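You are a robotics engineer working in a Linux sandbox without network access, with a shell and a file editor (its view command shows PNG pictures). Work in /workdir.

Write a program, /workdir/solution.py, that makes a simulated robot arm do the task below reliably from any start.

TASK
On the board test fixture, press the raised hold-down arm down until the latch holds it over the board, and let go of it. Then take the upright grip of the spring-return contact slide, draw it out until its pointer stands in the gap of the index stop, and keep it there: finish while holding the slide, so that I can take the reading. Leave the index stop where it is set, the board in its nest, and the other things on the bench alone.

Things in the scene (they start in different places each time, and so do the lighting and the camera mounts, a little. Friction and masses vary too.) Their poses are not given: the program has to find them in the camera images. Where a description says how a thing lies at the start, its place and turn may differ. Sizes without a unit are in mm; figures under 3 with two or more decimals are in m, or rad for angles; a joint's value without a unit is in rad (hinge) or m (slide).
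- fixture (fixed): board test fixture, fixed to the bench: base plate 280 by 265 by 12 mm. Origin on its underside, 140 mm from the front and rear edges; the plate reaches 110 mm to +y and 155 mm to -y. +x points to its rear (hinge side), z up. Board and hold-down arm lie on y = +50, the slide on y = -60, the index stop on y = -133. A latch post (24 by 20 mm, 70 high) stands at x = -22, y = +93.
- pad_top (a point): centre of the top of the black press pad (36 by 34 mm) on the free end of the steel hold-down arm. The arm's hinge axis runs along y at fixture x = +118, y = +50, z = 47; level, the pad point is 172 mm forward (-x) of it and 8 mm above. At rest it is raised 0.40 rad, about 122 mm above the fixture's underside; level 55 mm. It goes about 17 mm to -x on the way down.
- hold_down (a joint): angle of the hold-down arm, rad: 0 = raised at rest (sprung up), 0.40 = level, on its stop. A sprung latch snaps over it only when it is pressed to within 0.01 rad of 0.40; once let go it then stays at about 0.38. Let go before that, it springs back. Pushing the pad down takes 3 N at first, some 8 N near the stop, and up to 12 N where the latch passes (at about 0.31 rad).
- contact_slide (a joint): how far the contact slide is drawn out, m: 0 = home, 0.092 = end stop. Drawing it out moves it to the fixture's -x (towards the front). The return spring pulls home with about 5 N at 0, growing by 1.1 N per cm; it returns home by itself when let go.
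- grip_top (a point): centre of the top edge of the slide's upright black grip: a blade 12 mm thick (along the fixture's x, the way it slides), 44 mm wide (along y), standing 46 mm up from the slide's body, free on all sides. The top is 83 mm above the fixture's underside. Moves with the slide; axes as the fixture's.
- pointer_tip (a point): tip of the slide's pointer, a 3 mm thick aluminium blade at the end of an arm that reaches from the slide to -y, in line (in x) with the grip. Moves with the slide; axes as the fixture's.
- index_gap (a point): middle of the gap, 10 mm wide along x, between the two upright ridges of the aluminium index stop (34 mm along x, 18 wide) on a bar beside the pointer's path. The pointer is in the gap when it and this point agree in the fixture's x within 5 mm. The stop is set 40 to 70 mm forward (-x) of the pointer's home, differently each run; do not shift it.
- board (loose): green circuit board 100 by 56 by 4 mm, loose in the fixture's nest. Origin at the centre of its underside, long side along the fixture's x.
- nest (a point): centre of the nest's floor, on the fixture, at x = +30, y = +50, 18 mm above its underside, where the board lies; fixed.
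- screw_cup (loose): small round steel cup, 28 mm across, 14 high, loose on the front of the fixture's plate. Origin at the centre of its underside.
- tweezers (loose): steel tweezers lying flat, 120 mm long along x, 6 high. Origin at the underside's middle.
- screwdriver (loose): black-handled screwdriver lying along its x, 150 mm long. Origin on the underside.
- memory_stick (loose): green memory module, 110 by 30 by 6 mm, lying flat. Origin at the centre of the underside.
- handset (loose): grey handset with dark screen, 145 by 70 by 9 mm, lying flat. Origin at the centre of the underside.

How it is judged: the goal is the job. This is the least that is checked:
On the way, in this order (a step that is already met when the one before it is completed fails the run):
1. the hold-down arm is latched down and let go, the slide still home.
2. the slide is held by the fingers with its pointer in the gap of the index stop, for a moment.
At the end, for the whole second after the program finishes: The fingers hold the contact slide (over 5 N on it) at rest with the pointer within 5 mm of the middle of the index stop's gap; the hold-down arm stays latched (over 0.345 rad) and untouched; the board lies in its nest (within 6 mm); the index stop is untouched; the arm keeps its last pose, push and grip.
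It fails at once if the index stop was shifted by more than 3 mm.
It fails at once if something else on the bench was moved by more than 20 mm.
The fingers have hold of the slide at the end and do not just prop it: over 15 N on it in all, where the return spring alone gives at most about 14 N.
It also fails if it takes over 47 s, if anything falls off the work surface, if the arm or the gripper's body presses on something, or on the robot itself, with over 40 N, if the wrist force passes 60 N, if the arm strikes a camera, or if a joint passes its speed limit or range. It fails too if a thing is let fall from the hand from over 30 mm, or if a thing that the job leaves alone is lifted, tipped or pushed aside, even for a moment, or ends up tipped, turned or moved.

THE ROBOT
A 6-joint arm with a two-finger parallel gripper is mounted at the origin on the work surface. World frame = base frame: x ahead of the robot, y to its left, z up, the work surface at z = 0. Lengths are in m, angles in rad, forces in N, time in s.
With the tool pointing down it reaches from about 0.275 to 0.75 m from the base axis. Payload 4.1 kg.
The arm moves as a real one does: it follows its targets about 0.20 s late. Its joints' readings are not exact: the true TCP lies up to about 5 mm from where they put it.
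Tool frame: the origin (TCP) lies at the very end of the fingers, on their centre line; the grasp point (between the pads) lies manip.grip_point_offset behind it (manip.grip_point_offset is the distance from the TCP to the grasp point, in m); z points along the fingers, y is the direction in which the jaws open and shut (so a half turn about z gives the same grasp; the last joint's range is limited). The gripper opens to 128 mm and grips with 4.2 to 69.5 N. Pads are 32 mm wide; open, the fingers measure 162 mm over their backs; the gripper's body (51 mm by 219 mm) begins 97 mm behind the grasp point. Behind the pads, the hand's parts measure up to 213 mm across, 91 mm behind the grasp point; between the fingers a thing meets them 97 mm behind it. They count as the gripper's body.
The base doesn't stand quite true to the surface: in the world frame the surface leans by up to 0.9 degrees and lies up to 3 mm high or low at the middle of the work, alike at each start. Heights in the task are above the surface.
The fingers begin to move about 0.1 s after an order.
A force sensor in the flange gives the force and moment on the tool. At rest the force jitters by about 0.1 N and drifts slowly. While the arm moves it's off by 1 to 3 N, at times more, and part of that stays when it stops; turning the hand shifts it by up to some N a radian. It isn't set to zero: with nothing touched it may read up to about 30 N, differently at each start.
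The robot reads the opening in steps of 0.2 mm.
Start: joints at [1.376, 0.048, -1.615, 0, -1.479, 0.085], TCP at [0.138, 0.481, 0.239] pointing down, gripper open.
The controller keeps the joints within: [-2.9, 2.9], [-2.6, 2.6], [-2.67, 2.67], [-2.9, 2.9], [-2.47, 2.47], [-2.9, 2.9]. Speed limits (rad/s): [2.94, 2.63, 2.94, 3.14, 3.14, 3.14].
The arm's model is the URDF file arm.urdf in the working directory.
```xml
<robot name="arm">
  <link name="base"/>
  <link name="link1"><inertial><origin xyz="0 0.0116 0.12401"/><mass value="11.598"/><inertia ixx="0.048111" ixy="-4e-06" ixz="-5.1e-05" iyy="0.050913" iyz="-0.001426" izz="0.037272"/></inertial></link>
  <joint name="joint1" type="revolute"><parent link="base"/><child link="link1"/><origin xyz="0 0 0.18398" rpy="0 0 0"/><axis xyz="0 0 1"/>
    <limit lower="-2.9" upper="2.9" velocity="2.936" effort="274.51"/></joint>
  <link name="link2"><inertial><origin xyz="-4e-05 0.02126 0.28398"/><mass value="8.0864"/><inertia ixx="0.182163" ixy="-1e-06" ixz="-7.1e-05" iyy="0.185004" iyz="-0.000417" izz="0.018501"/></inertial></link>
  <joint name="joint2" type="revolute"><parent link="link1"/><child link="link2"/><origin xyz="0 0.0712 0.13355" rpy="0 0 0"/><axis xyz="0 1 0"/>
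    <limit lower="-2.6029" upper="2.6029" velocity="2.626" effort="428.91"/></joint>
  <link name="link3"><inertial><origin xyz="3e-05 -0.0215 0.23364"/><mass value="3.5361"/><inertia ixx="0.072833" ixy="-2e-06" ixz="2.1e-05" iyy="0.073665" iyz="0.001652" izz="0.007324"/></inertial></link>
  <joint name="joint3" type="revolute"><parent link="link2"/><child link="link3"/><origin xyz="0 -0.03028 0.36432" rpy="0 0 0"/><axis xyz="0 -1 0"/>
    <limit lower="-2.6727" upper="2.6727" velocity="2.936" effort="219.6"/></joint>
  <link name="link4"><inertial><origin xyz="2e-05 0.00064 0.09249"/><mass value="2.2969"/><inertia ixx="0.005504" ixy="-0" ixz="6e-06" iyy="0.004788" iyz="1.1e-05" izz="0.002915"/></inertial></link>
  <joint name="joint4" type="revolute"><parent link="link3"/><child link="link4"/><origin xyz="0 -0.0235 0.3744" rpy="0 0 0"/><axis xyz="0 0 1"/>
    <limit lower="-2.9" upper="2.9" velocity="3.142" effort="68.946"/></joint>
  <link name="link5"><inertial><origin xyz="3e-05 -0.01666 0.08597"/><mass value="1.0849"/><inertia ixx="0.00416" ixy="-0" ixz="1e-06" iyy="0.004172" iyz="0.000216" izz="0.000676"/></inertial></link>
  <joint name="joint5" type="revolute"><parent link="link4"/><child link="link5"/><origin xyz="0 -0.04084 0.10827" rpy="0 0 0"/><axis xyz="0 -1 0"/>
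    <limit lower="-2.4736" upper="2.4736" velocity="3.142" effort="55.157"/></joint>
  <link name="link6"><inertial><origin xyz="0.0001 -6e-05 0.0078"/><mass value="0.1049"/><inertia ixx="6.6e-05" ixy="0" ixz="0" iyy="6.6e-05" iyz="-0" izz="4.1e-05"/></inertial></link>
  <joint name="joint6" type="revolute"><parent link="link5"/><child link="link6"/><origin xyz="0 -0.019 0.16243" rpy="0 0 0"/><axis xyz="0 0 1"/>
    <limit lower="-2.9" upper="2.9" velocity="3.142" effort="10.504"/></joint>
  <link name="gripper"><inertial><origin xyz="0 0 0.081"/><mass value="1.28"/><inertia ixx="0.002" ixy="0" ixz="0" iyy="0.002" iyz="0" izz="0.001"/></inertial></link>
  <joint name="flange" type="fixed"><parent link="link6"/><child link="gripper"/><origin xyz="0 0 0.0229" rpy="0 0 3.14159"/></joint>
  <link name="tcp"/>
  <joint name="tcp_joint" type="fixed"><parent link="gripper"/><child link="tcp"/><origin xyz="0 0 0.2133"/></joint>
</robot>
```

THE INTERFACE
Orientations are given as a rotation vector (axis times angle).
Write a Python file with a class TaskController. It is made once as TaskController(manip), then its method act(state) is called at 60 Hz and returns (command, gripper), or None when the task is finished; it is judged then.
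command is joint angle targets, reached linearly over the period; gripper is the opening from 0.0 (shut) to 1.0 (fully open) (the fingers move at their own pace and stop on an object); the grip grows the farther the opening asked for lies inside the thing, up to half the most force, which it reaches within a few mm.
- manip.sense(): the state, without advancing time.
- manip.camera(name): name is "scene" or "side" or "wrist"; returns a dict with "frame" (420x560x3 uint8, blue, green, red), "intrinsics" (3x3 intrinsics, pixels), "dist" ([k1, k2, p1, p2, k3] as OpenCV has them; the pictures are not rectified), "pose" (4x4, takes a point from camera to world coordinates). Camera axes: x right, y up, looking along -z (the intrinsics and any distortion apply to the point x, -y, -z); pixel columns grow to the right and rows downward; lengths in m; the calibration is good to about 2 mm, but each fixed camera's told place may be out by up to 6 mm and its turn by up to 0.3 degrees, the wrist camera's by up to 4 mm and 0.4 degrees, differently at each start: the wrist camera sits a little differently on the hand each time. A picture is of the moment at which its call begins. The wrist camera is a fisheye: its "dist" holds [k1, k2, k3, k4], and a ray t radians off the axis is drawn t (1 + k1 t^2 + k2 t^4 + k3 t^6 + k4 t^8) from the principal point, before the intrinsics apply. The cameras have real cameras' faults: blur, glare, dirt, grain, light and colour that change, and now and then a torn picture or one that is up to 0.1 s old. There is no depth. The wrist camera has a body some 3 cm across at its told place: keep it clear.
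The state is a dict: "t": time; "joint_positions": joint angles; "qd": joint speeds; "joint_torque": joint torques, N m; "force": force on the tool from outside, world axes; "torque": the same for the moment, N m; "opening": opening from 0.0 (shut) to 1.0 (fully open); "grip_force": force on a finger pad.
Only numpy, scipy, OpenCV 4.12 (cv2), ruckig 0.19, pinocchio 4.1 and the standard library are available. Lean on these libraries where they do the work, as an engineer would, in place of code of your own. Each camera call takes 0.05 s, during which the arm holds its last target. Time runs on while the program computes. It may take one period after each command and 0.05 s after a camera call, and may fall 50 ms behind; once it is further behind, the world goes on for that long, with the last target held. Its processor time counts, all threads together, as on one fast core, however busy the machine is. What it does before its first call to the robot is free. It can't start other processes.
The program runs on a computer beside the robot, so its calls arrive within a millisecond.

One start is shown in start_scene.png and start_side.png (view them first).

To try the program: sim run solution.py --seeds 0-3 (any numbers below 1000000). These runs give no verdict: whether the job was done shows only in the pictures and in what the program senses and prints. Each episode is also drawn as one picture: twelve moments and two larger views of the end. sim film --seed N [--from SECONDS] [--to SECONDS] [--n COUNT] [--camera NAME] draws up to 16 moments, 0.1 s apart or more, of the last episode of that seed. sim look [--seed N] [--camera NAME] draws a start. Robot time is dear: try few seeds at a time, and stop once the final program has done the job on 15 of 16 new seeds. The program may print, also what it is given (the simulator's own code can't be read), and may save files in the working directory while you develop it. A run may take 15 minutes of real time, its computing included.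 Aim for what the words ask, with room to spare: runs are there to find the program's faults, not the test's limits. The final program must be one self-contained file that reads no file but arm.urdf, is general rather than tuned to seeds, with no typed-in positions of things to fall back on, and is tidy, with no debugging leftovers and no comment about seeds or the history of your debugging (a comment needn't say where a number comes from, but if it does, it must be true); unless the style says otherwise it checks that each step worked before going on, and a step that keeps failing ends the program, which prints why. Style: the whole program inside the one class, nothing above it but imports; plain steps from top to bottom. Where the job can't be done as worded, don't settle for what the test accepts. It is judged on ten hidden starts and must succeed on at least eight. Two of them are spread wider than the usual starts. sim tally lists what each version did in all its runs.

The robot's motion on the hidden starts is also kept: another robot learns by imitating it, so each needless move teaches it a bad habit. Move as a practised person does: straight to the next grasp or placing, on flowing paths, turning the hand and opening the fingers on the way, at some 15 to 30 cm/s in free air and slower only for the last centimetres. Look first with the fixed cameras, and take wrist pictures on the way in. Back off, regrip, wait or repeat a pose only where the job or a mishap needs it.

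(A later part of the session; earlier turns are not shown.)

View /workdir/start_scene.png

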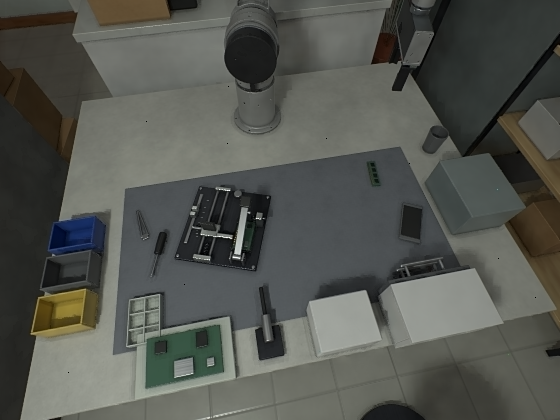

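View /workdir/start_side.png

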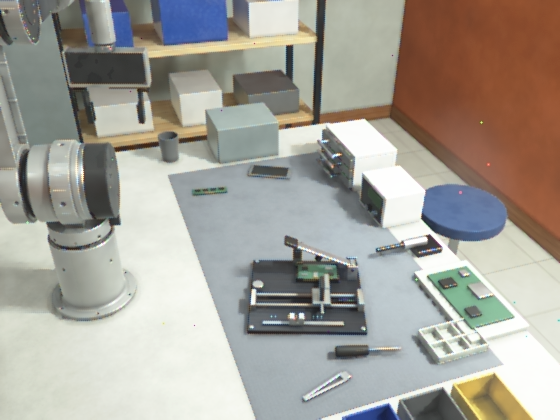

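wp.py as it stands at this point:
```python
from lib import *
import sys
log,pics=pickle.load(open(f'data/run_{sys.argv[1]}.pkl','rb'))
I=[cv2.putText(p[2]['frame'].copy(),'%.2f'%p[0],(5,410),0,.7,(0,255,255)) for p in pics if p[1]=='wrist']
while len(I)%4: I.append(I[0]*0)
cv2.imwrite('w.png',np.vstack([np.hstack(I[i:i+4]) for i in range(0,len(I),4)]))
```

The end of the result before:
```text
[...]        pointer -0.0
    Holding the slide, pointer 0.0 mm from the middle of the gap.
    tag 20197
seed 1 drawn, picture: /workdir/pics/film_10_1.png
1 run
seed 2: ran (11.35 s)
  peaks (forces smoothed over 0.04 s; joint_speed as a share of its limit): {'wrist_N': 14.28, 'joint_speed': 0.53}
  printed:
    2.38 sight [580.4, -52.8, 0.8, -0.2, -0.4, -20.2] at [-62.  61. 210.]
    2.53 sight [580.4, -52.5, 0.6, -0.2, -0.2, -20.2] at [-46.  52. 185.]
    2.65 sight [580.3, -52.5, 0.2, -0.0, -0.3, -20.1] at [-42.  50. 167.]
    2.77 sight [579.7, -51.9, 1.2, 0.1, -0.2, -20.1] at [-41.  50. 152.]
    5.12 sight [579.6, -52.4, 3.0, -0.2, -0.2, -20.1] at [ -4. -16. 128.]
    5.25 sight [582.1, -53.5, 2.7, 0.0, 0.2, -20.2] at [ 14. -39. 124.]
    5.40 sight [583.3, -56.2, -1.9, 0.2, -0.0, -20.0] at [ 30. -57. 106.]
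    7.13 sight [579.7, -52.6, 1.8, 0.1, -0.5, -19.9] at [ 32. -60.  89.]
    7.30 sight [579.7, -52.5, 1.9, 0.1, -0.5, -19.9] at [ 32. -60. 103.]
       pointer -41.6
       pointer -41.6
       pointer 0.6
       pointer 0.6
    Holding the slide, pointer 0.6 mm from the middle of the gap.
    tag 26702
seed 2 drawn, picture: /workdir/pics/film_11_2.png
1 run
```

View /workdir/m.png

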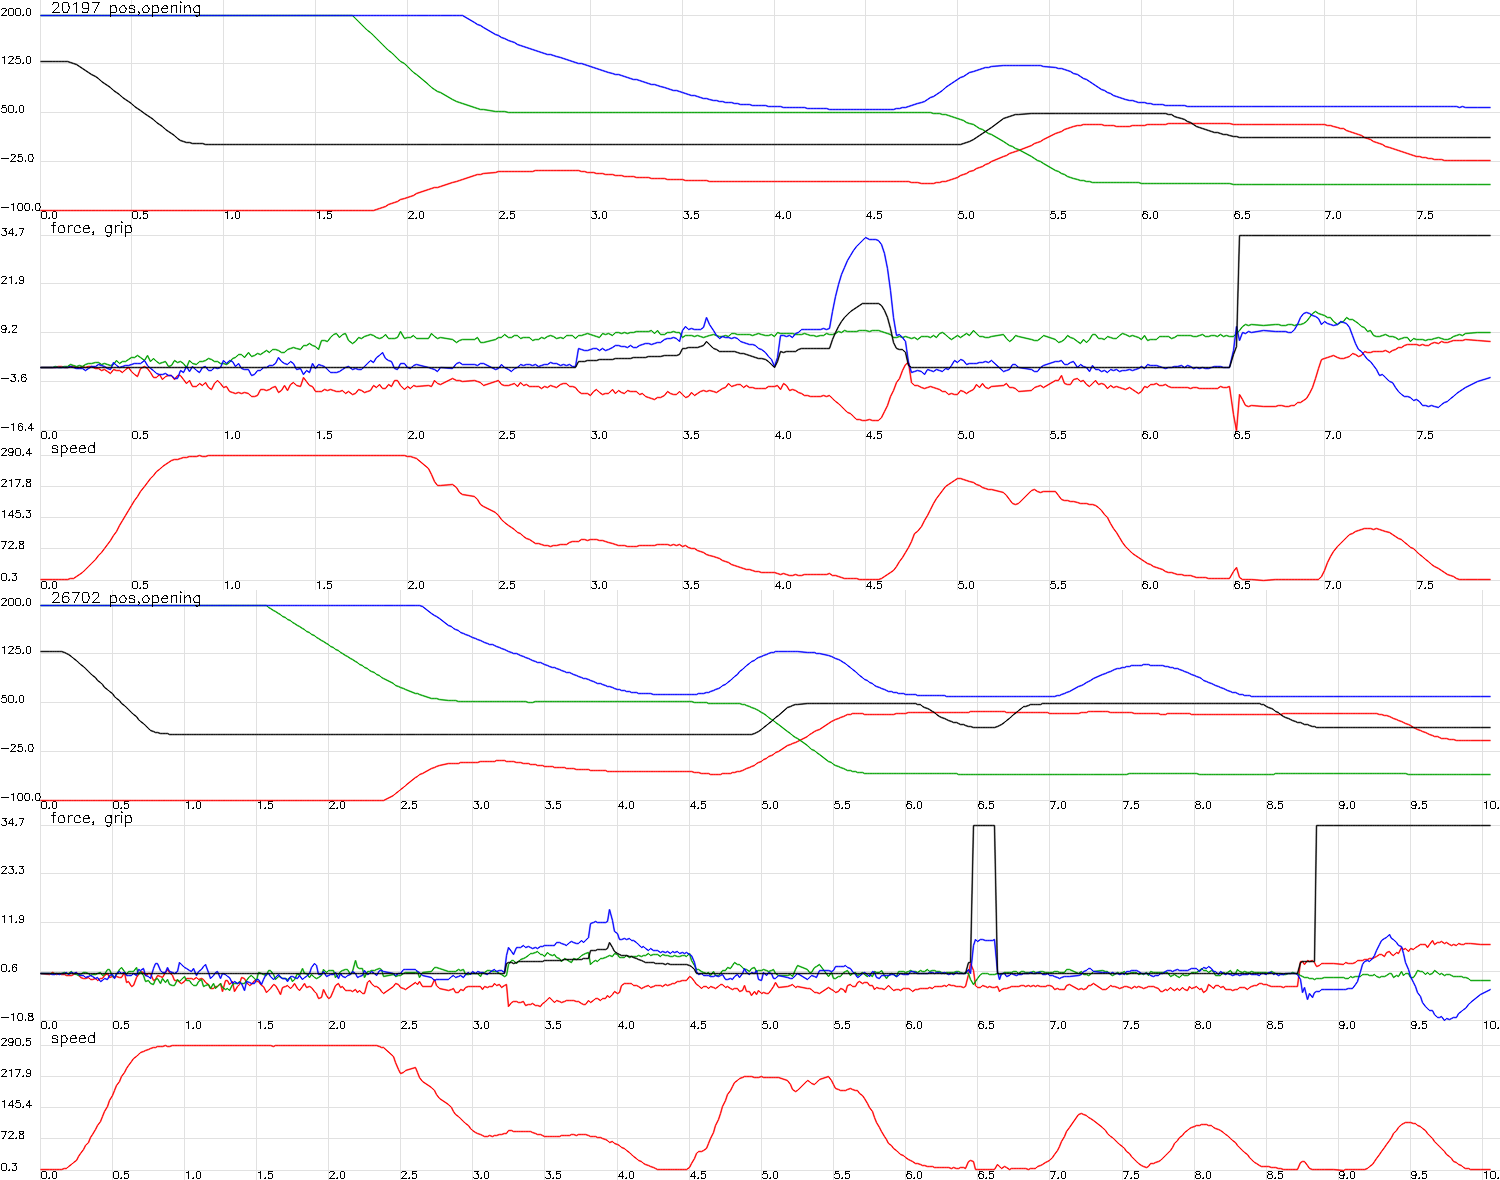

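```bash
cd /workdir; python3 wp.py 26702; sim film --seed 2 --from 4.3 --to 6.5 --n 12 --camera side | tee f.txt; cp $(grep -o '/workdir.*png' f.txt) f.png
```

View /workdir/w.png

View /workdir/f.png

```text
picture: /workdir/pics/part_0_2.png
```

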